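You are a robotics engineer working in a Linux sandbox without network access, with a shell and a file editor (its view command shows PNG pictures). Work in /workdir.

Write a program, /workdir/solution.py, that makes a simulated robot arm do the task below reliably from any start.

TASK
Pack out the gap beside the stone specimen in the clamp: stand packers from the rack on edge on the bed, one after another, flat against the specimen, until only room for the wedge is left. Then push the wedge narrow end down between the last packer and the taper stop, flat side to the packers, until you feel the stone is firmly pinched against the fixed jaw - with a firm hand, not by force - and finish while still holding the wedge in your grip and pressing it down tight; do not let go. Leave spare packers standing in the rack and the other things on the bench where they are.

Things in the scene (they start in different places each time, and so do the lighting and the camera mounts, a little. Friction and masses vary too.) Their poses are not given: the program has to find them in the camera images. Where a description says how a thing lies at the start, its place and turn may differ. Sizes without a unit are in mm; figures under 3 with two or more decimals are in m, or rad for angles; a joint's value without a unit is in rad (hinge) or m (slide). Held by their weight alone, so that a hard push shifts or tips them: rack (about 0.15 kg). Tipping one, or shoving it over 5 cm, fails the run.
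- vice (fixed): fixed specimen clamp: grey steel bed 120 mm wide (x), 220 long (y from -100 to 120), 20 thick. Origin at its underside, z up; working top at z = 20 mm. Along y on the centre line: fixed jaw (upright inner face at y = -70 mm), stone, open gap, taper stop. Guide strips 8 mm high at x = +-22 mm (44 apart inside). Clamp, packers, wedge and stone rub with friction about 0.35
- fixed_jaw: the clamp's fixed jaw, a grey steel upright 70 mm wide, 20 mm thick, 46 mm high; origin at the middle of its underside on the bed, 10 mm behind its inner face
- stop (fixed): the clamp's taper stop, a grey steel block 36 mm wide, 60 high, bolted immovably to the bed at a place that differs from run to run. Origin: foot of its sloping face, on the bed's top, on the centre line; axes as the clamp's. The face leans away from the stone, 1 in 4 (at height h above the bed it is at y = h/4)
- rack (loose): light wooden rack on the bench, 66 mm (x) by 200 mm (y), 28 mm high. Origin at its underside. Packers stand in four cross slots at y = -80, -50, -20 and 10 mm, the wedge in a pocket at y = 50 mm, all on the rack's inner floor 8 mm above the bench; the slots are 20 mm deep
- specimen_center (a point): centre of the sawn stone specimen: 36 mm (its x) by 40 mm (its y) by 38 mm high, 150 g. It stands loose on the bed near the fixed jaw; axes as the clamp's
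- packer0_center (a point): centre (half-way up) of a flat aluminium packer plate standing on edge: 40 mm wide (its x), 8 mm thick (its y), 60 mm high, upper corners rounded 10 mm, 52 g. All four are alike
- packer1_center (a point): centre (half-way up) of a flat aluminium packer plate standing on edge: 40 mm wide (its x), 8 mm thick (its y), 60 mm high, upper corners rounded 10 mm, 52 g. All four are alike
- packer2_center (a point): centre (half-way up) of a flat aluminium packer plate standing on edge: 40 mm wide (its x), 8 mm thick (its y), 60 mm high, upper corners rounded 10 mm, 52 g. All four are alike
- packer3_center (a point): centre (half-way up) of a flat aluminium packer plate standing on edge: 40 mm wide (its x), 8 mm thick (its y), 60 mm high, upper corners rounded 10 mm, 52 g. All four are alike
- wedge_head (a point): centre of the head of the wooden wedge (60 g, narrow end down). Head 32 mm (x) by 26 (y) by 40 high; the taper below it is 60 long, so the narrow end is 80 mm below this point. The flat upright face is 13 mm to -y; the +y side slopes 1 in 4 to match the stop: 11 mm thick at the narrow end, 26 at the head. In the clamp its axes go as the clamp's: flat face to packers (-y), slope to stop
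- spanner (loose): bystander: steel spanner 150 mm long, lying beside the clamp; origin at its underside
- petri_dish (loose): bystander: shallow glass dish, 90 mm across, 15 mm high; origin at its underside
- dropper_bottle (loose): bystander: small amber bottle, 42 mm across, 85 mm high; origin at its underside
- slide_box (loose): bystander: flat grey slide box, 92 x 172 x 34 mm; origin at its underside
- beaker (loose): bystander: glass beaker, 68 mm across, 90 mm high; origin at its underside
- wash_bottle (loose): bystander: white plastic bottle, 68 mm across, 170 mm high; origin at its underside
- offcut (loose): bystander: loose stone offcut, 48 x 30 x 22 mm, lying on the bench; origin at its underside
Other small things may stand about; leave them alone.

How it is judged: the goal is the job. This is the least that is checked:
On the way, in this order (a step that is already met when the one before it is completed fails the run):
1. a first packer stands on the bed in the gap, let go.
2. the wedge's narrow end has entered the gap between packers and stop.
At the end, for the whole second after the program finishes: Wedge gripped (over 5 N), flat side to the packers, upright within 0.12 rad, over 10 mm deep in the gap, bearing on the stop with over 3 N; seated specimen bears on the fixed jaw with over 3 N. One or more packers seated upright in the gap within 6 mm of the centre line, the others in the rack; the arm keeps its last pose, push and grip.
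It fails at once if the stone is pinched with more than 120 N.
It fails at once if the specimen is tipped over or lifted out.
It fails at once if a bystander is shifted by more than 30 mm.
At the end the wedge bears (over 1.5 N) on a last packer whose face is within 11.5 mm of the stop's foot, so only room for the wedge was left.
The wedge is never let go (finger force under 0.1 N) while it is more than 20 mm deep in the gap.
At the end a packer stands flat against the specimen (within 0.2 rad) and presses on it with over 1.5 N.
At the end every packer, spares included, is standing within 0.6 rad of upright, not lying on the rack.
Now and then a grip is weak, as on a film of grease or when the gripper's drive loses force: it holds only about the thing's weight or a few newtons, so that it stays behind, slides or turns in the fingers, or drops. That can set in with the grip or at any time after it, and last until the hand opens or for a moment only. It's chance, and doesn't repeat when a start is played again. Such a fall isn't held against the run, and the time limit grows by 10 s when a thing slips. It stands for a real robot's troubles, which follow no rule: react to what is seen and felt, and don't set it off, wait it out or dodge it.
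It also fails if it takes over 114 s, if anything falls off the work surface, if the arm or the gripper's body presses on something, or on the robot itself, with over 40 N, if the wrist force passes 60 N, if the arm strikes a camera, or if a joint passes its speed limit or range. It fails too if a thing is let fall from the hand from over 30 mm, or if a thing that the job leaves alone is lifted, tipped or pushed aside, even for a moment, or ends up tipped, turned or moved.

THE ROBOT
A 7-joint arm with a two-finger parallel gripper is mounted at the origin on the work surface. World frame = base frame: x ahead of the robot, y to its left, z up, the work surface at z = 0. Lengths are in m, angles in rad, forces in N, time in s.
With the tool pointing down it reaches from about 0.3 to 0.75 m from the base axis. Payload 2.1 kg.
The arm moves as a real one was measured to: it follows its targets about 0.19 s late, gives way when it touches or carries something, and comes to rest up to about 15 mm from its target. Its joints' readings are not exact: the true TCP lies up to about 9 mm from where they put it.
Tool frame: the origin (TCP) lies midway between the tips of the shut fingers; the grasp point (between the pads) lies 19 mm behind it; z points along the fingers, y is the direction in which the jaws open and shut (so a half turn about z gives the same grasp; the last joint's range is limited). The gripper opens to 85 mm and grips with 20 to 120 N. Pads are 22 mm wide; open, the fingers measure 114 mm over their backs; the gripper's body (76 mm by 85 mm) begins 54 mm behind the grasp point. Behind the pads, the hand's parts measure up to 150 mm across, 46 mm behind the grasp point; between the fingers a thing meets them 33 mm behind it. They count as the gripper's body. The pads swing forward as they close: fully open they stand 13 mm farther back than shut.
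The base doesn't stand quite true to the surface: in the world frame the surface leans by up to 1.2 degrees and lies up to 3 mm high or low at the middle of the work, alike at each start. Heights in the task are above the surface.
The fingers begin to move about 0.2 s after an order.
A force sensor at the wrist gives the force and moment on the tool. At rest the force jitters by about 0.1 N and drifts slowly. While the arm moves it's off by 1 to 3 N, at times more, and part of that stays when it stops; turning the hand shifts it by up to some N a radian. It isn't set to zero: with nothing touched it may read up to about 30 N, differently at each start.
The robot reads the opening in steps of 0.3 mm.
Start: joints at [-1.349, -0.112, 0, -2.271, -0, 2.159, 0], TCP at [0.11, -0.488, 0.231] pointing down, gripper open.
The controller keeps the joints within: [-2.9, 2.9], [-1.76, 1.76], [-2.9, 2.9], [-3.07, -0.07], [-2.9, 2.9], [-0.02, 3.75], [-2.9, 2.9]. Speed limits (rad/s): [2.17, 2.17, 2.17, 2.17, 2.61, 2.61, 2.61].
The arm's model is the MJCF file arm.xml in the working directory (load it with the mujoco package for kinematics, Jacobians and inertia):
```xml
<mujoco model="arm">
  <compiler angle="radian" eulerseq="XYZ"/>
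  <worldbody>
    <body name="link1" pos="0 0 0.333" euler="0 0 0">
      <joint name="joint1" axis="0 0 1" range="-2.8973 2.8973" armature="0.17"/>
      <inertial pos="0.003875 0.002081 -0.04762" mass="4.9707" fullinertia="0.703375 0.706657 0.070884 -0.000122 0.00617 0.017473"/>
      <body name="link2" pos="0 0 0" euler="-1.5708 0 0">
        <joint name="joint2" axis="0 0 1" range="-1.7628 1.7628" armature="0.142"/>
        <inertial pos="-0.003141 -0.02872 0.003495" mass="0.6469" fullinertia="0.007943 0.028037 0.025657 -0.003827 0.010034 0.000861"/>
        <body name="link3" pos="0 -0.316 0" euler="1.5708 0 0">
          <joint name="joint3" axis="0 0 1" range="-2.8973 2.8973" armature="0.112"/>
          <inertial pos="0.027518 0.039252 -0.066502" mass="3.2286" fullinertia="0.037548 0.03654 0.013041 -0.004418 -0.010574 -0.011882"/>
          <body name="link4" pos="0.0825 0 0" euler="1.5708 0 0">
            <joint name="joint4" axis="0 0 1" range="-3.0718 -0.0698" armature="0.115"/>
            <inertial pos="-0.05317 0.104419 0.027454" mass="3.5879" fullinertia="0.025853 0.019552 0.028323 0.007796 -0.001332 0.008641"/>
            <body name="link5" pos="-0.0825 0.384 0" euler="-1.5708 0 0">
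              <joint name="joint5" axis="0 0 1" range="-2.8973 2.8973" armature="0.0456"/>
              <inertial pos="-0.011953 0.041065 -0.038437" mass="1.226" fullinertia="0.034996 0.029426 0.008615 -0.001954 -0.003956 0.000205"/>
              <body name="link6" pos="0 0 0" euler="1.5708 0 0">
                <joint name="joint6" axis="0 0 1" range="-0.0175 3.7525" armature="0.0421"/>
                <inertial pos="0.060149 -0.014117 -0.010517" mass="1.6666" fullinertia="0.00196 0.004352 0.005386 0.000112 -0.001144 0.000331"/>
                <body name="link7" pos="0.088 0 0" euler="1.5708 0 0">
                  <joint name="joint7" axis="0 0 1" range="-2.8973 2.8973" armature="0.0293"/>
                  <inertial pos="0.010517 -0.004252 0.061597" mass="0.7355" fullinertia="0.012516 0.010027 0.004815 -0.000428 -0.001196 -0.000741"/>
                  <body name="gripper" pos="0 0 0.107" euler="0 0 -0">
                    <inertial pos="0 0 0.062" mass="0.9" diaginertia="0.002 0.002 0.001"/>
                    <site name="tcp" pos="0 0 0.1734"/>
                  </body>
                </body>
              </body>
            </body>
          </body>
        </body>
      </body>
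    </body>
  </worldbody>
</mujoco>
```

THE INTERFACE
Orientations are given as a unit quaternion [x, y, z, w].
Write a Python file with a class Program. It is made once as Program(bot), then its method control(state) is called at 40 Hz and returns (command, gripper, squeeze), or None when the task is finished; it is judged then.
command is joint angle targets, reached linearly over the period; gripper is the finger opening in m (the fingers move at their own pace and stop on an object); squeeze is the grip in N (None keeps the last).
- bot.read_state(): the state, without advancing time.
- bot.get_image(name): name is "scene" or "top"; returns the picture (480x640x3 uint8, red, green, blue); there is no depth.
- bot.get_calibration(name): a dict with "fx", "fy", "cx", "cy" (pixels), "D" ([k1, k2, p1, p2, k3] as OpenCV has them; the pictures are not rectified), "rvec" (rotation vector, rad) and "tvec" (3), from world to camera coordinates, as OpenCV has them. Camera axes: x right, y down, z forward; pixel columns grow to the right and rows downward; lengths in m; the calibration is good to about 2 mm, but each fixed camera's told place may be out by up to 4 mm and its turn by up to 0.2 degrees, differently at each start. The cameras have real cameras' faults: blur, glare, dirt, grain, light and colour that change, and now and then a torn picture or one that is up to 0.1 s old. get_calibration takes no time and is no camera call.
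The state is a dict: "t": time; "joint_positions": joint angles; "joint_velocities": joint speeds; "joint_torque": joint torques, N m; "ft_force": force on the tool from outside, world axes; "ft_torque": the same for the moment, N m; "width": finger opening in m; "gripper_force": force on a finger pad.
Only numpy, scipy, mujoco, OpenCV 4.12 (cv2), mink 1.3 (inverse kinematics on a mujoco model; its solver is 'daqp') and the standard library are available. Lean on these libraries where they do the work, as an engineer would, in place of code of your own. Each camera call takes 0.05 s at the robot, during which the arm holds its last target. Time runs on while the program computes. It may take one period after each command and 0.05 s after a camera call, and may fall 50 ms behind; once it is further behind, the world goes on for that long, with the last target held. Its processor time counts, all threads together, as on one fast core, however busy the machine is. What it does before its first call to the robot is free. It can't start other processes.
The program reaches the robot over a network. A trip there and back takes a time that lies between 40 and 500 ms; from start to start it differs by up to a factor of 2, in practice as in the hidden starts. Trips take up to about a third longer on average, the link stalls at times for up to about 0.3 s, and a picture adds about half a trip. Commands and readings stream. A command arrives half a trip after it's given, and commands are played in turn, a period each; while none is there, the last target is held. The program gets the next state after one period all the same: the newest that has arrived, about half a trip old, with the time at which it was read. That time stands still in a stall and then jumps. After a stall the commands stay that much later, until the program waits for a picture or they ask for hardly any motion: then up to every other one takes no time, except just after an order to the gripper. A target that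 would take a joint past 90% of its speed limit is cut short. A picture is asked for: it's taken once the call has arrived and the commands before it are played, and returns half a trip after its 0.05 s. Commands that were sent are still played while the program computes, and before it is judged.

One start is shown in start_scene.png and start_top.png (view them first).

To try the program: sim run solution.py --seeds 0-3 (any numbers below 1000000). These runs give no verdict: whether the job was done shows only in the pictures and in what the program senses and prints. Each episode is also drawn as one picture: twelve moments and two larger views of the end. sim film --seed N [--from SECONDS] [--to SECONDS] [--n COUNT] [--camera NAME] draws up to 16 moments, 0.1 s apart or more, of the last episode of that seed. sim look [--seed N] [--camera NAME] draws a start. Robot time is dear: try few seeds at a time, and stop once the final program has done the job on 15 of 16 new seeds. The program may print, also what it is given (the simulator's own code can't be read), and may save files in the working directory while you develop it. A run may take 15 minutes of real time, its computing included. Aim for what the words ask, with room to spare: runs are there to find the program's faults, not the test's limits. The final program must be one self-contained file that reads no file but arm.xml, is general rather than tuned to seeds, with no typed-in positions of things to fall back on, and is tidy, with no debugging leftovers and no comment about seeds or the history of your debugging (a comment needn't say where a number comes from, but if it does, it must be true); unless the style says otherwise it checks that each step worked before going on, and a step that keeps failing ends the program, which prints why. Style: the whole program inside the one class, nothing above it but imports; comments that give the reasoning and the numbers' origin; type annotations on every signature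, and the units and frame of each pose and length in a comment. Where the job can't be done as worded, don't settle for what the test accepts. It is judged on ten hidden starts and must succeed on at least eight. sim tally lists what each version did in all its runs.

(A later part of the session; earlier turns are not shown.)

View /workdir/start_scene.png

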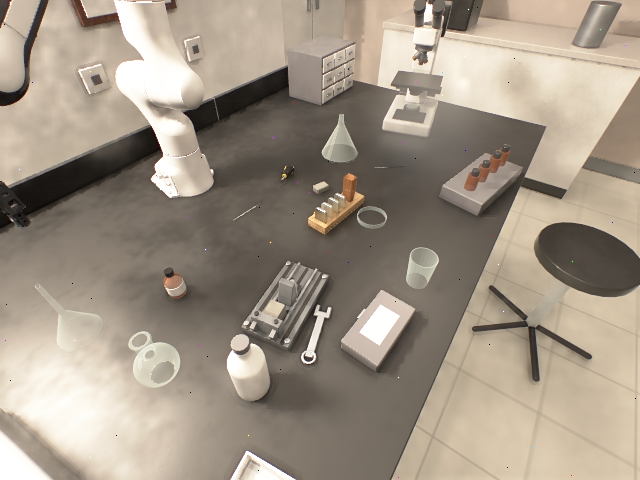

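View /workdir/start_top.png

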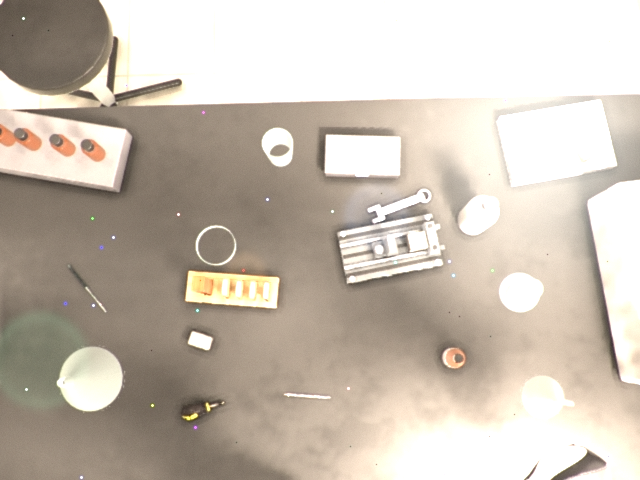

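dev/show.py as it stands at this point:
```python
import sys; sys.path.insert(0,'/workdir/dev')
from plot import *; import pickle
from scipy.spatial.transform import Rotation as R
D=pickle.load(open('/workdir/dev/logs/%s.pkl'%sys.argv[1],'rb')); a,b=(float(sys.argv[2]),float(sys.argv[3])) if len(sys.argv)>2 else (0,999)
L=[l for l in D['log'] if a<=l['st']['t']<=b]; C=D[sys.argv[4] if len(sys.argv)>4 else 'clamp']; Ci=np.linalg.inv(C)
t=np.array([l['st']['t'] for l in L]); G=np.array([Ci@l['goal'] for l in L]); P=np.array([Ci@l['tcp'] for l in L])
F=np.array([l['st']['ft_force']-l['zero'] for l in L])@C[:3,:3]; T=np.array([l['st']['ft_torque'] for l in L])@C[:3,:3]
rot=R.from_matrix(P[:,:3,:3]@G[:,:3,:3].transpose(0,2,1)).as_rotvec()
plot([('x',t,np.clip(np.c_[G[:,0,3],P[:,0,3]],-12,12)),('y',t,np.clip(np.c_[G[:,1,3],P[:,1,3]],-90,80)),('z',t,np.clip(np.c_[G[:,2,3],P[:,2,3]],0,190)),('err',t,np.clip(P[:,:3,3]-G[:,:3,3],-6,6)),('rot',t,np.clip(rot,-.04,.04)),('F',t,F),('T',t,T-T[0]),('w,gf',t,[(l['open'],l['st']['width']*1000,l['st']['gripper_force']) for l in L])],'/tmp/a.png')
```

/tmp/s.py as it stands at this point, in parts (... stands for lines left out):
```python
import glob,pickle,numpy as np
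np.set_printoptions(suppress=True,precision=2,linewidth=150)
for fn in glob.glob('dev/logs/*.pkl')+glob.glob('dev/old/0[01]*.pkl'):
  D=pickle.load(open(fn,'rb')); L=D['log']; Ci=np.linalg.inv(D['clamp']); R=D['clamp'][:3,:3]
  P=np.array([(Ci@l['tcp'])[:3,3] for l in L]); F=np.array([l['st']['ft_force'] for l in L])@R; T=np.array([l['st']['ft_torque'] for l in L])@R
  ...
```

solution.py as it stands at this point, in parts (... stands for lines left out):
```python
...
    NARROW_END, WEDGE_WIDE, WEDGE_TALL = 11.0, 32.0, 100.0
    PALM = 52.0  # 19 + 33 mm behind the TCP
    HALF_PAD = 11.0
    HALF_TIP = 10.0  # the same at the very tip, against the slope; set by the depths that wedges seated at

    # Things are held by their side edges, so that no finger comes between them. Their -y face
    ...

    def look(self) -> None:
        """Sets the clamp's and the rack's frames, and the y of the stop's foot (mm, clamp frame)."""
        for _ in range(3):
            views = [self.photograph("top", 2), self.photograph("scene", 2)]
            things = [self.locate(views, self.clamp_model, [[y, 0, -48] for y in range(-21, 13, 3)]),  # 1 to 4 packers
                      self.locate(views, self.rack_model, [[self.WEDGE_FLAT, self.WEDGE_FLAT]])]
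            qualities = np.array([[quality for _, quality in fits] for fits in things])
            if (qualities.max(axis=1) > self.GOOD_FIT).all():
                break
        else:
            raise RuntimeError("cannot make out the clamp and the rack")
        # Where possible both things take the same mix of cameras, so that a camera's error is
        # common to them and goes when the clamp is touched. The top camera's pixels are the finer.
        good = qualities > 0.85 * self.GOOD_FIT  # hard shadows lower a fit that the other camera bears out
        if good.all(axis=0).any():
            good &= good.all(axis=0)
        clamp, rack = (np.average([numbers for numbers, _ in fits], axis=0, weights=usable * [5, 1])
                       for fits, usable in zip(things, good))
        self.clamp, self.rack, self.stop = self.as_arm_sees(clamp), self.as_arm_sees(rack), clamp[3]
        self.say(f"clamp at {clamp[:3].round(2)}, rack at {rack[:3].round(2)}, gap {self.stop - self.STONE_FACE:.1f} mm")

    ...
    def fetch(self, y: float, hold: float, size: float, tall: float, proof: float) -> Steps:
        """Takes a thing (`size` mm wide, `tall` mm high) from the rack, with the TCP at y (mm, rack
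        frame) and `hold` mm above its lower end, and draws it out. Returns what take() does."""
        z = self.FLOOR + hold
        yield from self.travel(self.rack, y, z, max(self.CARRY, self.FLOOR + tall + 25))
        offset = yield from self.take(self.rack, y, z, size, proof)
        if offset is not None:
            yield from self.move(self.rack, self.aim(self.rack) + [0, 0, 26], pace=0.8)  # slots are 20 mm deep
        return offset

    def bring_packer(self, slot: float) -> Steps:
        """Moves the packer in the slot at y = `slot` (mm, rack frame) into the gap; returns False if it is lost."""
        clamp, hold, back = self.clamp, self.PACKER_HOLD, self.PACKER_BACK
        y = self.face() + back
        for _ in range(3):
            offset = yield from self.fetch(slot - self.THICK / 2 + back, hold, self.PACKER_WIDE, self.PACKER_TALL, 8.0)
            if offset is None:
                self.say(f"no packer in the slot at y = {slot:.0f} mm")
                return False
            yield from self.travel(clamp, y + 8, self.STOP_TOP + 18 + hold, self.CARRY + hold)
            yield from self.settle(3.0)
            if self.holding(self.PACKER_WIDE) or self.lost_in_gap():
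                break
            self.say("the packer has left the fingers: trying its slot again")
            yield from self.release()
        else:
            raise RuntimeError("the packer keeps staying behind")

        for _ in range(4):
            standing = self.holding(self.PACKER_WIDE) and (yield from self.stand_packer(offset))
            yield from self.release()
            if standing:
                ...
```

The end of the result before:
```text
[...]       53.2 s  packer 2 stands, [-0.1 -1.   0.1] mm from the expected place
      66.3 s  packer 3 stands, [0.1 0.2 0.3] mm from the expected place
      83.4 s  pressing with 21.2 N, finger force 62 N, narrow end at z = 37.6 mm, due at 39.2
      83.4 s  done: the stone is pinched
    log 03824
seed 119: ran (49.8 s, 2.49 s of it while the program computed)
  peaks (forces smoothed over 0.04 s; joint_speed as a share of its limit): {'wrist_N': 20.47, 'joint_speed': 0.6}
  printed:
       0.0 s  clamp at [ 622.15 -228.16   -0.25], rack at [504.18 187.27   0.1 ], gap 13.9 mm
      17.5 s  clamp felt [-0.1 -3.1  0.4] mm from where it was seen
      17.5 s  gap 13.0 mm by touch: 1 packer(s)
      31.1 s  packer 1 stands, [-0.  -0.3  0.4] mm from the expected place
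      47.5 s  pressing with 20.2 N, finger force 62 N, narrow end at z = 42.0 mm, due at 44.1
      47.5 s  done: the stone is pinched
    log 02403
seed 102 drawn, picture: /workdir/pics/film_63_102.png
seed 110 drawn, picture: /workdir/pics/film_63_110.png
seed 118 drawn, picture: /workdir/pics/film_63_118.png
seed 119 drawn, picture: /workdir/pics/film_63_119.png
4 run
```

```bash
cd /workdir; python dev/show.py 03824 8 56; cat > dev/moved.py <<'E'
import sys,glob,pickle,numpy as np,cv2; sys.path[:0]=['/workdir']
import solution
p=solution.Program(None); rows=[]
for fn in sorted(glob.glob('dev/logs/*.pkl')):
    D=pickle.load(open(fn,'rb')); c=D['cal']['top']; T=[x[2].astype(np.float32) for x in D['pics'] if x[1]=='top']; R=D['rack']
    base=lambda sh:[p.block(-33,33,-100,100,0,28,1.)]
    g=np.r_[R[:2,3]-[6,0],np.arctan2(R[1,0],R[0,0])]
    a=p.fit((T[0],c),base,g,12,5)[0]; b=p.fit((T[-1],c),base,a,12)[0]; print(fn,((b-a)*[1,1,1000]).round(1))
    o=p.project(c,R,np.array([[0,0,28.]]))[0].astype(int)-[80,80]
    cut=lambda I:cv2.resize(I[o[1]:o[1]+130,o[0]:o[0]+150],None,fx=3,fy=3,interpolation=2)
    A,B=cut(T[0]),cut(T[-1]); rows.append(np.hstack([A,B,128+2*(B*np.median(A)/np.median(B)-A)]))
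cv2.imwrite('/tmp/b.png',np.clip(np.vstack(rows),0,255).astype(np.uint8)[...,::-1])
E
python dev/moved.py
```

View /tmp/a.png

View /tmp/b.png

```text
dev/logs/01324.pkl [ 0.4 -1.2  2.2]
dev/logs/02403.pkl [-0.   0.   0.2]
dev/logs/03824.pkl [ 0.  -0.2  1.8]
dev/logs/05345.pkl [0.6 0.2 3.9]
```

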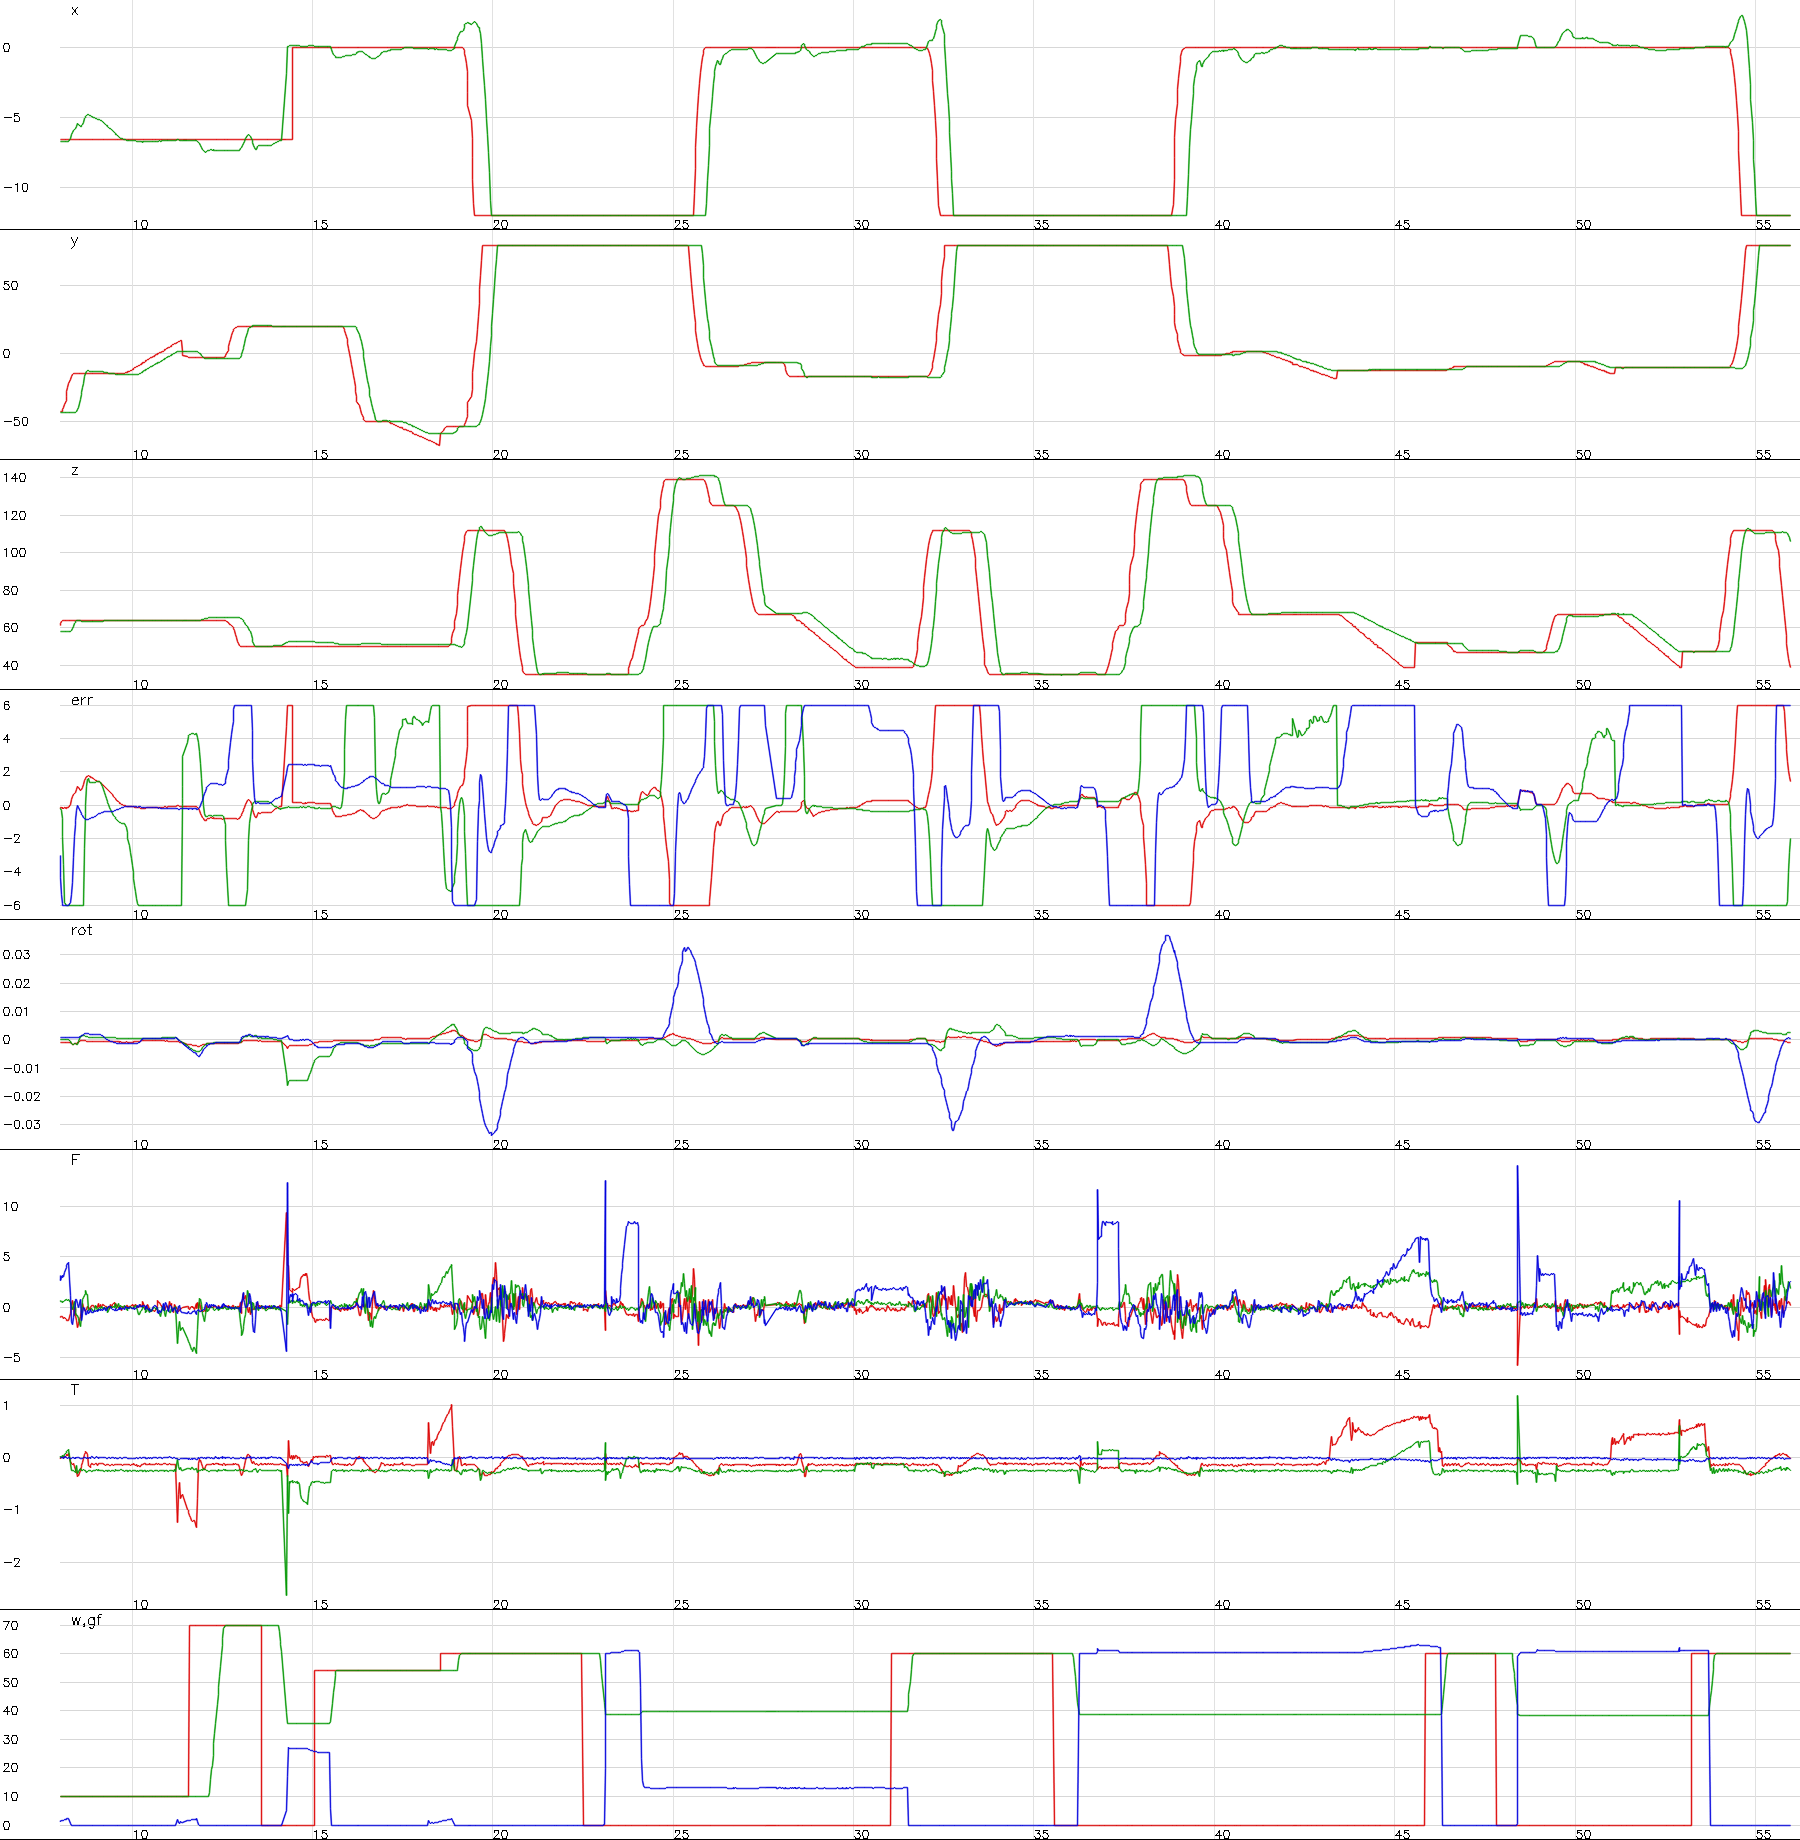

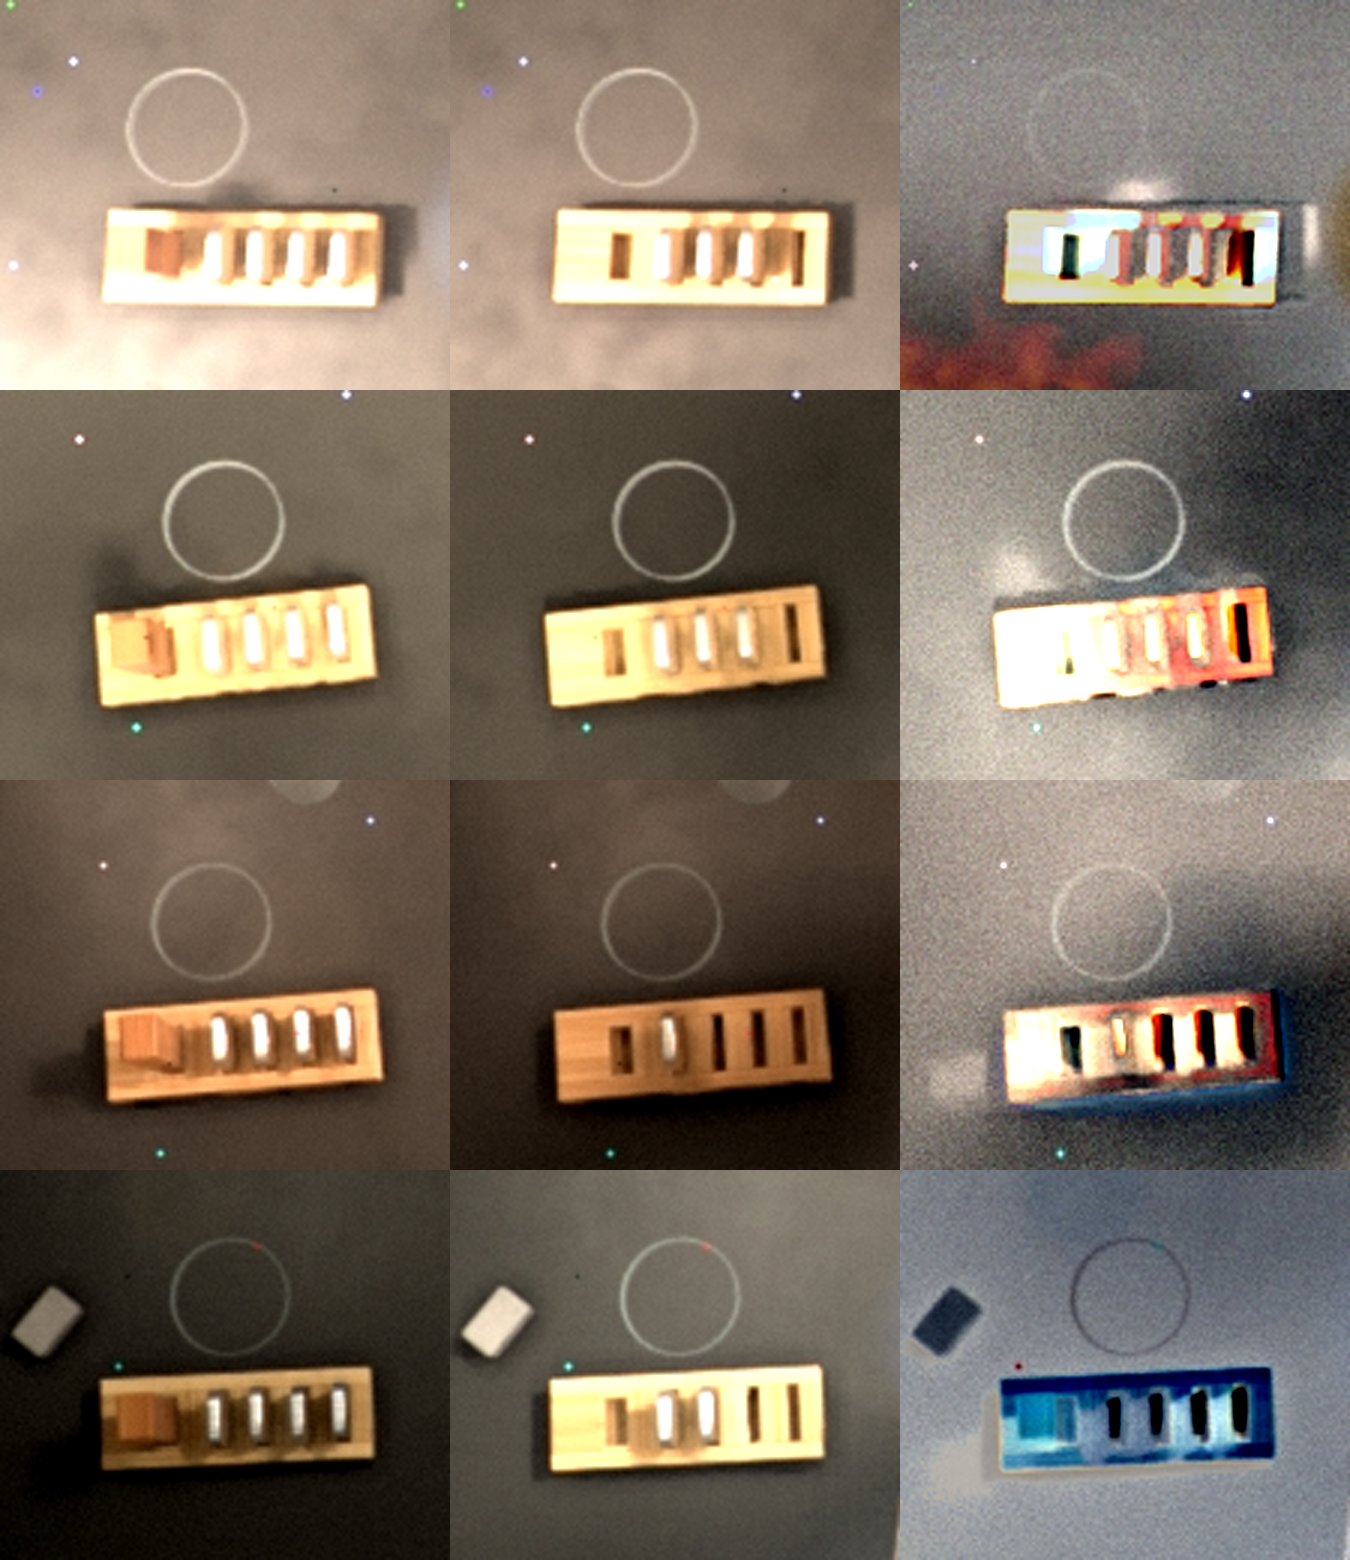

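```bash
cd /workdir; python - <<'E'
s=open('solution.py').read()
def rep(a,b):
    global s
    assert a in s,a
    s=s.replace(a,b)
rep("HALF_TIP = 10.0","HALF_TIP = 10.5")
a=s.index("        offset = yield from self.take(self.rack"); b=s.index("    def bring_packer")
s=s[:a]+'''        for _ in range(3):
            offset = yield from self.take(rack, y, z, size, proof)
            if offset is None:
                return None
            # The slots are 20 mm deep: 13 mm up the grip bears the weight, yet a slip costs nothing.
            yield from self.move(rack, [0, y, z + 13], pace=0.8)
            yield from self.wait(1.0, lambda: self.at(rack)[2] > z + 11)
            if self.holding(size) and not self.faltered:
                yield from self.move(rack, [0, y, z + 25])
                return offset
            self.say("the grip gave way on lifting: gripping again")
            yield from self.touch(rack, [0, 0, -1], 13, 25, 2.5)
            yield from self.release()
            yield from self.move(rack, [0, y, z])
        raise RuntimeError("the grip keeps giving way")

'''+s[b:]
rep('''        z = self.FLOOR + hold
        yield from self.travel(self.rack, y, z,''','''        rack, z = self.rack, self.FLOOR + hold
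        yield from self.travel(rack, y, z,''')
open('solution.py','w').write(s)
E
cat solution.py
```

```text
import os
from collections import deque
from typing import Any, Callable, Generator, Optional, Sequence

import cv2
import mink
import mujoco
import numpy as np
from scipy.spatial.transform import Rotation


class Program:
    """Packs out the clamp and drives the wedge home.

    The cameras find the clamp and the rack to about 10 mm as the arm sees them. Touching
    the clamp takes that to under 1 mm, and the first packer gauges the gap.

    Units: lengths in mm, angles in rad, forces in N, times in s; metres appear only where
    the robot, its model and the cameras are addressed. A "frame" is a 4x4 pose (mm) in the
    world; the clamp's and the rack's frames are those of the task's text. The job is a
    generator that yields once per control period.
    """

    Steps = Generator[None, None, Any]
    Face = tuple[np.ndarray, float]  # corners (n x 3, mm, the thing's frame), rough brightness
    Model = Callable[[np.ndarray], list[list[Face]]]  # shape numbers (mm) -> convex parts
    View = tuple[np.ndarray, dict]  # picture and its calibration
    Fit = tuple[np.ndarray, float]  # x mm, y mm, turn (world), shape numbers; share of detail explained

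    DT = 0.025  # control period, s
    GOOD_FIT = 0.55  # right fits were seen to explain 0.6 to 0.9 of a picture's detail

    # The arm's servo, fitted to logged torques: a spring and damper in each joint (N m/rad,
    # N m s/rad) plus a Cartesian pair at the flange (N/m, N m/rad; N s/m, N m s/rad).
    JOINT_K = np.array([40.0, 30, 50, 25, 35, 25, 10])
    JOINT_D = np.array([4.0, 6, 5, 5, 3, 2, 1])
    FLANGE_K = np.array([400.0, 400, 400, 15, 15, 15])
    FLANGE_D = np.array([37.0, 37, 37, 2, 2, 2])
    # Servo torque (N m) that just keeps each joint moving forward / backward, from the same logs.
    SLIDE_UP = np.array([0.58, -0.15, 0.45, 1.47, 1.31, 0.86, 0.42])
    SLIDE_DOWN = np.array([-0.93, -2.33, -0.72, -0.45, -1.06, -0.38, -0.38])

    # The cell's standing errors, measured by touch. They only shorten the search by touch.
    # The bench in the world: z = BENCH_Z + BENCH_SLOPE . (x - 500, y), mm.
    BENCH_Z = 1.9
    BENCH_SLOPE = np.array([-0.013, 0.005])
    # Where the joints' readings put a point less where it is, mm (outward, to the left) at
    # 550 mm from the base's axis, and the change for each mm of reach.
    ARM_ERROR, ARM_ERROR_RATE = np.array([6.7, -4.5]), np.array([0.0, -0.009])

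    # From the task's text, mm. Clamp frame:
    BED, STONE_TOP, STOP_TOP, JAW_FACE = 20.0, 58.0, 80.0, -70.0
    STONE_FACE = -30.0  # y of the stone's free face once it lies against the jaw
    TAPER = 0.25
    # Rack frame:
    FLOOR, SLOTS = 8.0, (-80.0, -50.0, -20.0, 10.0)
    WEDGE_FLAT = 44.5  # y of the wedge's flat side, its 11 mm end being centred in the pocket at 50
    # Things and fingers:
    THICK, PACKER_WIDE, PACKER_TALL = 8.0, 40.0, 60.0
    NARROW_END, WEDGE_WIDE, WEDGE_TALL = 11.0, 32.0, 100.0
    PALM = 52.0  # 19 + 33 mm behind the TCP
    HALF_PAD = 11.0
    HALF_TIP = 10.5  # the same at the very tip, against the slope; set by the depths that wedges seated at

    # Things are held by their side edges, so that no finger comes between them. Their -y face
    # lies this far (mm) from the TCP, which keeps the 22 mm pads clear of what already stands.
    PACKER_BACK, WEDGE_BACK = 12.5, 12.5
    PACKER_HOLD = 27.0  # TCP above its lower edge, mm: 7 clear of the rack, 23 of pad below the rounded corners
    CARRY = 112.0  # lower end of a carried thing above the bench, mm: over the stop and the 90 mm beaker
    LEAST_ROOM = 2.3  # mm left at the stop's foot: 2.3 to 10.3 seats the wedge 35 to 3 mm above the bed
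    SQUEEZE = 60.0  # N
    PRESS = 20.0  # N on the wedge; at 1 in 4 and friction 0.35 the pinch is about the same, a sixth of its limit

    # ------------------------------------------------------------------ interface

    def __init__(self, bot: Any) -> None:
        cv2.setNumThreads(1)
        np.set_printoptions(suppress=True)
        self.bot = bot
        here = os.path.join(os.path.dirname(os.path.abspath(__file__)), "arm.xml")
        self.model = mujoco.MjModel.from_xml_path(here if os.path.exists(here) else "arm.xml")
        self.planned = mink.Configuration(self.model)
        self.sensed = mink.Configuration(self.model)
        self.reach = mink.FrameTask("tcp", "site", position_cost=1.0, orientation_cost=0.3)
        self.elbow = mink.PostureTask(self.model, cost=np.array([0, 0, 0.02, 0, 0, 0, 0]))
        self.elbow.set_target(np.zeros(7))  # joint 3 stays at 0: one posture for each place
        self.state: dict = {}
        self.tcp = np.eye(4)  # sensed tool frame, world, mm
        self.goal = np.eye(4)  # wanted tool frame, world, mm
        self.hand = np.eye(3)  # the tool's axes in the clamp's or the rack's frame
        self.push = np.zeros(3)  # force the tool is to exert, world, N
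        self.opening, self.squeeze = 85.0, 20.0  # mm, N
        self.loaded = False  # whether a thing is meant to be in the fingers
        self.faltered = False  # whether the finger force has sagged during this grip
        self.last_held = np.zeros(3)  # the TCP when a thing was last felt in the fingers, clamp frame, mm
        self.joint_speed = np.zeros(7)
        self.sliding = np.zeros(7)  # share of each joint's friction that is fed forward, -1..1
        self.trim = np.zeros(7)  # learnt joint offset, rad
        self.forces: deque = deque(maxlen=8)  # latest wrist readings, world, N
        self.track: deque = deque(maxlen=8)  # the TCP at those readings, world, mm
        self.zero = np.zeros(3)
        self.clamp, self.rack = np.eye(4), np.eye(4)  # frames, found by look()
        self.stop = 0.0  # y of the stop's foot, clamp frame, mm
        self.placed = 0  # packers standing in the gap
        self.snug = False  # whether stone and packers were felt to lie close against the jaw
        self.rack_felt = False  # whether a packer has confirmed the rack's place
        self.job = self.run()

    def control(self, state: dict) -> Optional[tuple[np.ndarray, float, float]]:
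        self.sensed.update(state["joint_positions"])
        self.tcp = self.sensed.get_transform_frame_to_world("tcp", "site").as_matrix()
        self.tcp[:3, 3] *= 1000
        if not self.state:
            self.planned.update(state["joint_positions"])
            self.goal, self.zero = self.tcp.copy(), np.array(state["ft_force"])
        if state["t"] != self.state.get("t"):  # a stalled link repeats its last reading
            self.forces.append(np.array(state["ft_force"]))
            self.track.append(self.tcp[:3, 3].copy())
        self.state = state
        if self.loaded:
            self.faltered |= state["gripper_force"] < 0.75 * self.squeeze
            if state["gripper_force"] > 1 and self.width() > self.WEDGE_WIDE - 3:
                self.last_held = self.at(self.clamp)
        try:
            next(self.job)
        except StopIteration:
            return None
        except RuntimeError as reason:
            self.say(f"giving up: {reason}")
            return None
        return self.servo(), self.opening / 1000, self.squeeze

    def say(self, text: str) -> None:
        print(f"{self.state['t']:6.1f} s  {text}")

    # ------------------------------------------------------------------ arm

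    def plan(self) -> None:
        """Brings the planned joint angles to self.goal."""
        self.reach.set_target(mink.SE3.from_rotation_and_translation(
            mink.SO3.from_matrix(self.goal[:3, :3]), self.goal[:3, 3] / 1000))
        for _ in range(2):
            step = mink.solve_ik(self.planned, [self.reach, self.elbow], 1.0, "daqp", 1e-6)
            self.planned.integrate_inplace(step, 1.0)

    def relax(self, by: np.ndarray) -> None:
        """Gives up spring tension by moving the goal `by` mm (world) without asking for motion."""
        self.goal[:3, 3] += by
        self.plan()
        self.joint_speed[:] = 0

    def servo(self) -> np.ndarray:
        """Joint targets (rad) that put the tool at self.goal while it exerts self.push."""
        before = self.planned.q.copy()
        self.plan()
        q, data = self.planned.q.copy(), self.planned.data
        speed = (q - before) / self.DT
        acceleration = np.clip((speed - self.joint_speed) / self.DT, -6, 6)
        self.joint_speed = speed

        flange, tip, inertial = np.zeros((6, 7)), np.zeros((3, 7)), np.zeros(7)
        mujoco.mj_jacBody(self.model, data, flange[:3], flange[3:], self.model.body("gripper").id)
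        mujoco.mj_jacSite(self.model, data, tip, None, self.model.site("tcp").id)
        mujoco.mj_makeM(self.model, data)
        mujoco.mj_mulM(self.model, data, inertial, acceleration)
        stiffness = np.diag(self.JOINT_K) + flange.T @ (self.FLANGE_K[:, None] * flange)
        damping = np.diag(self.JOINT_D) + flange.T @ (self.FLANGE_D[:, None] * flange)

        # Friction is cancelled in the direction each joint has still to go. Staying just
        # under the true friction keeps this stable however late the readings are.
        togo = np.clip(q - self.sensed.q, -0.004, 0.004) + 0.3 * speed
        self.sliding += 0.5 * (np.clip(togo / 0.0006, -1, 1) - self.sliding)
        friction = (self.SLIDE_UP + self.SLIDE_DOWN
                    + 0.95 * self.sliding * (self.SLIDE_UP - self.SLIDE_DOWN)) / 2
        weight = 0.55 * self.loaded  # N; a packer weighs 0.51, the wedge 0.59
        torque = friction + damping @ speed + inertial + tip.T @ (self.push + [0, 0, weight])
        self.trim *= np.exp(-10 * self.DT * np.abs(speed).max())  # it holds only where it was learnt
        return q + self.trim + np.linalg.solve(stiffness, torque)

    def at(self, frame: np.ndarray, below: float = 0.0) -> np.ndarray:
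        """Where the point `below` mm beyond the TCP is sensed to be, in `frame`, mm."""
        return np.linalg.solve(frame, self.tcp @ [0, 0, below, 1])[:3]

    def aim(self, frame: np.ndarray) -> np.ndarray:
        """Where the TCP is wanted, in `frame`, mm."""
        return np.linalg.solve(frame, self.goal[:, 3])[:3]

    def felt(self, frame: np.ndarray) -> np.ndarray:
        """Force on the tool since the last zeroing, `frame` axes, N."""
        return frame[:3, :3].T @ (np.mean(list(self.forces)[-3:], axis=0) - self.zero)

    def still(self, within: float = 0.3) -> bool:
        """Whether the TCP stayed `within` so many mm during the latest readings (about 0.2 s)."""
        return bool(np.linalg.norm(np.ptp(self.track, axis=0)) < within)

    def wait(self, seconds: float, until: Callable[[], bool] = lambda: False) -> Steps:
        """Holds for at most `seconds`; returns whether `until` came true."""
        for _ in range(round(seconds / self.DT)):
            if until():
                return True
            yield
        return until()

    def move(self, frame: np.ndarray, *points: Sequence[float], pace: float = 1.0) -> Steps:
        """Takes the TCP through `points` (mm in `frame`) on minimum-jerk legs with rounded corners."""
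        start, facing = self.goal[:3, 3].copy(), Rotation.from_matrix(self.goal[:3, :3])
        turn = (Rotation.from_matrix(frame[:3, :3] @ self.hand) * facing.inv()).as_rotvec()
        legs = np.diff([start] + [(frame @ [*point, 1])[:3] for point in points], axis=0)
        lengths = np.linalg.norm(legs, axis=1)
        spans = np.maximum(0.075 * np.sqrt(lengths), 0.2) / pace  # peaks at about 1 m/s^2
        overlaps = 0.4 * np.minimum(spans[1:], spans[:-1])
        starts = np.r_[0, np.cumsum(spans[:-1] - overlaps)]
        for t in np.arange(self.DT, starts[-1] + spans[-1] + self.DT, self.DT):
            if np.linalg.norm(self.felt(frame)) > 25:  # free motion and turning read up to about 10 N
                self.relax(self.tcp[:3, 3] - self.goal[:3, 3])
                yield
                raise RuntimeError("the hand ran into something")
            u = np.clip((t - starts) / spans, 0, 1)
            done = u ** 3 * (10 - 15 * u + 6 * u * u)
            self.goal[:3, 3] = start + done @ legs
            self.goal[:3, :3] = (Rotation.from_rotvec(turn * done[np.argmax(lengths)]) * facing).as_matrix()
            yield

    def settle(self, within: float = 0.8) -> Steps:
        """In free air: waits until the TCP rests `within` mm of its goal, then zeroes the force."""
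        for _ in range(round(2.0 / self.DT)):
            error = np.linalg.norm(self.goal[:3, 3] - self.tcp[:3, 3])
            if error < within and self.still():
                break
            if error < 4 and self.still(0.6):  # learn what the friction model missed
                self.trim = np.clip(self.trim + 2 * self.DT * (self.planned.q - self.sensed.q), -0.01, 0.01)
            yield
        self.zero = np.mean(list(self.forces)[-5:], axis=0)

    def touch(self, frame: np.ndarray, way: Sequence[float], limit: float, speed: float,
              firm: float, keep: float = 0.0, below: float = 0.0) -> Steps:
        """Moves the goal along `way` (`frame` axes) at `speed` mm/s, `limit` mm at most, until
        something halts the hand with `firm` N; then goes on pushing with `keep` N. The arm's
        spring needs about 2 mm of that travel for each newton. Returns where the point `below` mm
        beyond the TCP halted (mm in `frame`), or None if nothing was felt."""
        way = np.array(way) / np.linalg.norm(way)
        along, gone, pace, late = frame[:3, :3] @ way, 0.0, 0.0, 0.0
        while True:
            halted = abs((self.track[-1] - self.track[-5]) @ along) < 0.3 * speed * 4 * self.DT
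            resistance = -self.felt(frame) @ way
            if gone > 1 and resistance > firm and (halted or resistance > firm + 4):
                break
            if gone < limit:
                pace = min(speed, pace + 150 * self.DT)
                gone += pace * self.DT
                self.goal[:3, 3] += pace * self.DT * along
            elif (late := late + self.DT) > 0.8:  # by now the readings have caught up
                return None
            yield
        found = self.at(frame, below)
        self.relax((self.tcp[:3, 3] - self.goal[:3, 3]) @ along * along)
        self.push += keep * along
        yield
        return found

    def width(self) -> float:
        """Size of what is between the fingers, mm. The reading was seen to sink 0.03 mm a newton."""
        return self.state["width"] * 1000 + 0.03 * self.state["gripper_force"]

    def holding(self, size: float) -> bool:
        """Whether something about `size` mm wide is between the fingers."""
        return abs(self.width() - size) < 3

    def release(self, opening: float = 60.0) -> Steps:
        """Stops pushing and opens to `opening` mm."""
        self.push[:], self.opening, self.loaded = 0, opening, False
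        if not (yield from self.wait(2.5, lambda: abs(self.width() - opening) < 3)):
            raise RuntimeError("the fingers do not open")

    def grip(self, size: float, squeeze: float) -> Steps:
        """Closes with `squeeze` N; returns whether something `size` mm wide was there."""
< truncated lines 277-600 >
..._TOP + 6])
        yield from self.release(70.0)
        yield from self.move(clamp, [0, self.stop + 18, self.STONE_TOP + 2], [0, self.stop + 20, level])
        yield from self.settle(2.0)
        if not (yield from self.grip(36.0, 25.0)):  # closing on the stop draws the soft arm to its middle
            raise RuntimeError("the fingers did not find the stop's sides")
        yield from self.wait(1.0, self.still)
        self.relax(clamp[:3, 0] * self.at(clamp, -12)[0])
        yield from self.wait(0.6)
        self.shift(clamp, [self.at(clamp, -12)[0], 0, 0])

        # Opened to 54 mm the fingers pass the 36 mm stone and meet the 70 mm jaw squarely.
        yield from self.release(54.0)
        yield from self.move(clamp, [0, self.aim(clamp)[1], level], [0, self.JAW_FACE + self.HALF_PAD + 8, level], pace=0.8)
        yield from self.settle(1.5)
        jaw = yield from self.touch(clamp, [0, -1, 0], 22, 12, 2.0)
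        if jaw is None:
            raise RuntimeError("no jaw where it was seen")
        miss = jaw[1] - self.HALF_PAD - self.JAW_FACE
        self.shift(clamp, [0, miss, 0])
        self.stop -= miss  # the stop stays where it was felt
        self.opening = 60.0
        yield from self.move(clamp, self.aim(clamp) + [0, 5, 0])

        error = clamp[:3, 3] - seen  # mostly the cameras' doing, so the rack is out by as much
        self.rack[:3, 3] += error
        self.say(f"clamp felt {error.round(1)} mm from where it was seen")

    def take(self, frame: np.ndarray, y: float, z: float, size: float, proof: float) -> Steps:
        """Grips the thing `size` mm wide that stands at the open hand, with the TCP at (0, y, z) mm in
        `frame`, and proves the grip by leaning on it with `proof` N while the thing still stands.
        Returns the TCP's true offset from that point (mm), or None if nothing is there."""
        for _ in range(4):
            yield from self.settle()
            if not (yield from self.grip(size, self.SQUEEZE)):
                yield from self.release()
                return None
            self.loaded = True
            held = self.at(frame)
            for share in np.linspace(0.1, 1, 10):
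                self.push = -share * proof * frame[:3, 2]
                yield
            yield from self.wait(0.8, lambda: self.faltered or (self.felt(frame)[2] > 0.7 * proof and self.still()))
            self.push[:] = 0
            sunk = held[2] - self.at(frame)[2]
            if sunk < 2 and not self.faltered:
                return self.at(frame) - [0, y, z]
            self.say(f"weak grip (slid {sunk:.1f} mm, finger force {self.state['gripper_force']:.0f} N): gripping again")
            yield from self.release()
        raise RuntimeError("the grip stays weak")

    def fetch(self, y: float, hold: float, size: float, tall: float, proof: float) -> Steps:
        """Takes a thing (`size` mm wide, `tall` mm high) from the rack, with the TCP at y (mm, rack
        frame) and `hold` mm above its lower end, and draws it out. Returns what take() does."""
        rack, z = self.rack, self.FLOOR + hold
        yield from self.travel(rack, y, z, max(self.CARRY, self.FLOOR + tall + 25))
        for _ in range(3):
            offset = yield from self.take(rack, y, z, size, proof)
            if offset is None:
                return None
            # The slots are 20 mm deep: 13 mm up the grip bears the weight, yet a slip costs nothing.
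            yield from self.move(rack, [0, y, z + 13], pace=0.8)
            yield from self.wait(1.0, lambda: self.at(rack)[2] > z + 11)
            if self.holding(size) and not self.faltered:
                yield from self.move(rack, [0, y, z + 25])
                return offset
            self.say("the grip gave way on lifting: gripping again")
            yield from self.touch(rack, [0, 0, -1], 13, 25, 2.5)
            yield from self.release()
            yield from self.move(rack, [0, y, z])
        raise RuntimeError("the grip keeps giving way")

    def bring_packer(self, slot: float) -> Steps:
        """Moves the packer in the slot at y = `slot` (mm, rack frame) into the gap; returns False if it is lost."""
        clamp, hold, back = self.clamp, self.PACKER_HOLD, self.PACKER_BACK
        y = self.face() + back
        for _ in range(3):
            offset = yield from self.fetch(slot - self.THICK / 2 + back, hold, self.PACKER_WIDE, self.PACKER_TALL, 8.0)
            if offset is None:
                self.say(f"no packer in the slot at y = {slot:.0f} mm")
                return False
            yield from self.travel(clamp, y + 8, self.STOP_TOP + 18 + hold, self.CARRY + hold)
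            yield from self.settle(3.0)
            if self.holding(self.PACKER_WIDE) or self.lost_in_gap():
                break
            self.say("the packer has left the fingers: trying its slot again")
            yield from self.release()
        else:
            raise RuntimeError("the packer keeps staying behind")

        for _ in range(4):
            standing = self.holding(self.PACKER_WIDE) and (yield from self.stand_packer(offset))
            yield from self.release()
            if standing:
                self.placed += 1
                return True
            self.say("the packer is not seated: gripping it again where it is")
            offset = None
            yield from self.move(clamp, [0, y, self.BED + hold], pace=0.6)
            if (yield from self.take(clamp, y, self.BED + hold, self.PACKER_WIDE, 4.0)) is None:
                raise RuntimeError("the packer has fallen out of reach")
        raise RuntimeError("the packer does not stand flat")

    def stand_packer(self, offset: Optional[np.ndarray]) -> Steps:
        """Lays the held packer against the stack and slides it down to the bed; returns whether it
        stands. `offset` is the hand's miss when it took the packer (mm, rack frame; None if elsewhere)."""
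        clamp, hold = self.clamp, self.PACKER_HOLD
        y, level = self.face() + self.PACKER_BACK, self.BED + 20  # a push below the stone's top cannot tip the stack
        # How far its y in the fingers may be out, mm: too far from the stack, and too near.
        far, near = (2.0, 2.0) if self.rack_felt or offset is None else (6.0, 3.5)
        # It goes down near the stop unless the stack is known to be snug: the stone starts loose.
        clear = min(3.5 if self.snug else 11.0, self.slope(level) - self.face() - self.THICK - 2)
        yield from self.move(clamp, [0, y + clear, level + hold], pace=0.8)
        yield from self.wait(1.0, lambda: abs(self.at(clamp, hold)[2] - level) < 3 and self.still())
        flat = None
        if not self.faltered:  # in a weak grip a touch would only turn it
            # 1.5 N is about twice what slides the stone (0.5 N) and two packers (0.35 N) to the jaw.
            flat = yield from self.touch(clamp, [0, -1, 0], clear + far + 3, 10, 1.5, 1.5, hold)
        if flat is None:
            yield from self.move(clamp, [0, y + 0.5, level + hold])

        bed = yield from self.touch(clamp, [0, 0, -1], 20 + 8, 16, 2.5, 1.0, hold)
        if bed is not None and 6.5 < bed[2] - self.BED < 9.5:  # on a guide strip? Feel for the way between.
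            for x in (4.0, -4.0, 0.0):
                yield from self.move(clamp, [x, *self.aim(clamp)[1:]], pace=0.5)
                if (yield from self.wait(0.5, lambda: self.at(clamp, hold)[2] < bed[2] - 1)):
                    break
            yield from self.touch(clamp, [0, 0, -1], 16, 16, 3.5)
        if self.at(clamp)[1] > y + near:
            # The foot has met the stack but the top has not. Let go so, it would fall on the stop:
            # square it up, in the lightest grip so that it can turn.
            self.say("the packer hangs askew: squaring it up")
            self.loaded, self.squeeze, flat = False, 20.0, None
            yield from self.touch(clamp, [0, -1, 0], self.at(clamp)[1] - y + 20, 12, 9.0)
            yield from self.wait(0.4)
        yield from self.wait(0.2)

        miss = self.at(clamp, hold) - [0, y, self.BED]
        if not self.holding(self.PACKER_WIDE):
            return False
        self.snug = flat is not None and bed is not None and not self.faltered
        if self.snug and not self.rack_felt and offset is not None:
            # Where the packer sat in the fingers tells where the rack truly is.
            self.shift(self.rack, [0, offset[1] - miss[1], offset[2] - miss[2] if abs(miss[2]) < 3 else 0])
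            self.rack_felt = True
        if miss[1] > near or miss[2] > 3:
            return False
        # After a slip it may lean a little on the stack; the next thing pushes its foot in.
        self.say(f"packer {self.placed + 1} stands{'' if self.snug else ' after a slip'}, "
                 f"{miss.round(1)} mm from the expected place")
        return True

    def bring_wedge(self) -> Steps:
        """Takes the wedge, enters it and presses it home."""
        clamp, back = self.clamp, self.WEDGE_BACK
        seat = self.BED + (self.NARROW_END - (self.stop - self.face())) / self.TAPER  # z of the narrow end when tight
        # Held deep, so that the palm soon backs it up should it slide, but with the fingertips
        # still 4 mm above the stop and the packers when it is home.
        hold = max(self.WEDGE_TALL - self.PALM + 5, self.STOP_TOP + 4 - seat)
        mouth = (self.face() + self.slope(self.STOP_TOP) - self.NARROW_END) / 2 + back  # y of the TCP for mid-gap
        for _ in range(3):
            offset = yield from self.fetch(self.WEDGE_FLAT + back, hold, self.WEDGE_WIDE, self.WEDGE_TALL, 10.0)
            if offset is None:
                raise RuntimeError("the wedge is not in its pocket")
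            yield from self.travel(clamp, mouth, self.STOP_TOP + 14 + hold, self.CARRY + hold)
            yield from self.settle(1.5)
            entered = self.holding(self.WEDGE_WIDE) and (yield from self.enter_wedge(mouth, hold))
            # Once deep it may not be let go, so a failing drive has to be caught before.
            if entered and self.state["gripper_force"] > 7:
                yield from self.ride_stop(hold, seat)
            elif self.holding(self.WEDGE_WIDE):
                self.say("the wedge does not enter in a sound grip: taking it afresh from its pocket")
                yield from self.travel(self.rack, self.WEDGE_FLAT + back + offset[1], self.FLOOR + hold + 40, self.CARRY + hold)
                yield from self.settle()
                yield from self.touch(self.rack, [0, 0, -1], 46, 20, 2.5)
                yield from self.release()
                continue
            if self.holding(self.WEDGE_WIDE):
                break
            yield from self.release()
            if self.lost_in_gap():
                self.say("the wedge has dropped into the gap: gripping it there")
                yield from self.move(clamp, [0, self.face() + back, seat + hold + 3], pace=0.5)
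                if (yield from self.take(clamp, self.face() + back, seat + hold + 3, self.WEDGE_WIDE, 0.0)) is None:
                    raise RuntimeError("the wedge has fallen out of reach")
                break
            self.say("the wedge has left the fingers: trying its pocket again")
        else:
            raise RuntimeError("the wedge cannot be brought into the gap")
        yield from self.press_wedge(hold, seat)

    def enter_wedge(self, y: float, hold: float) -> Steps:
        """Lowers the narrow end 13 mm into the gap, with the TCP at about y (mm, clamp frame) and
        `hold` mm above that end. Returns whether it went in."""
        clamp, inside = self.clamp, self.STOP_TOP - 13 + hold
        for aside in (0.0, 3.5, -3.5, 7.0):  # the mouth leaves 3 to 7 mm either side
            if aside:
                self.say("the wedge is blocked at the mouth: trying beside it")
                height = self.at(clamp)[2] + 5
                yield from self.move(clamp, [0, self.aim(clamp)[1], height], [0, y + aside, height])
                yield from self.settle(1.5)
            if (yield from self.touch(clamp, [0, 0, -1], self.aim(clamp)[2] - inside, 25, 2.5)) is None:
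                return True
        return False

    def ride_stop(self, hold: float, seat: float) -> Steps:
        """Slides the wedge down the stop until it bites: leaning on the packers above the stone's top
        would tip them. The TCP is `hold` mm above the narrow end, due at z = `seat` (mm, clamp frame)."""
        clamp = self.clamp
        z = self.aim(clamp)[2] - hold
        riding = self.slope(z) - self.NARROW_END + self.WEDGE_BACK
        if self.faltered or (yield from self.touch(clamp, [0, 1, 0], riding - self.aim(clamp)[1] + 5, 9, 1.3, 0.8)) is None:
            yield from self.move(clamp, [0, riding, z + hold])
        yield from self.touch(clamp, [0, -self.TAPER, -1], z - seat + 14, 20, 4.0)

    def press_wedge(self, hold: float, seat: float) -> Steps:
        """Presses until the wedge bears PRESS newtons and sinks no farther, and leaves the push on.
        The TCP is `hold` mm above the narrow end, due at z = `seat` (mm, clamp frame)."""
        clamp, effort = self.clamp, 4.0  # N
        for squeeze in (self.SQUEEZE, 20.0):  # if it stops high it may sit askew, and a light grip lets it turn
            self.squeeze, tight = squeeze, 0.0  # N, s
            for _ in range(round(7 / self.DT)):
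                # The joints' friction takes some newtons of the effort, so the wrist's reading sets it.
                effort = min(effort + self.DT * min(1.2 * (self.PRESS - self.felt(clamp)[2]), 12), 1.5 * self.PRESS)
                self.push = -effort * clamp[:3, 2]
                follow = (self.at(clamp) - self.aim(clamp)) * [0, 1, 1]  # so that the push alone sets the force
                self.relax(0.05 * clamp[:3, :3] @ follow)
                firm = self.felt(clamp)[2] > 0.85 * self.PRESS and self.still(0.5)
                tight = tight + self.DT if firm else max(0.0, tight - 2 * self.DT)
                if tight > 0.8:
                    break
                yield
            else:
                raise RuntimeError("the wedge does not come tight")
            end = self.at(clamp, hold)
            if end[2] < seat + 6:
                break
        self.say(f"pressing with {self.felt(clamp)[2]:.1f} N, finger force {self.state['gripper_force']:.0f} N, "
                 f"narrow end at z = {end[2]:.1f} mm, due at {seat:.1f}")
        if not self.holding(self.WEDGE_WIDE) or self.state["gripper_force"] < 5:
            raise RuntimeError("the grip on the wedge has failed, and it may not be let go")
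        # The hand may have slid down to the palm, or after a slip hold the wedge higher up.
        lowest = seat - (self.PALM - (self.WEDGE_TALL - hold)) - 6
        if not lowest < end[2] < seat + (25 if self.faltered else 10):
            raise RuntimeError("the wedge is tight at a depth that does not fit the gap")
```

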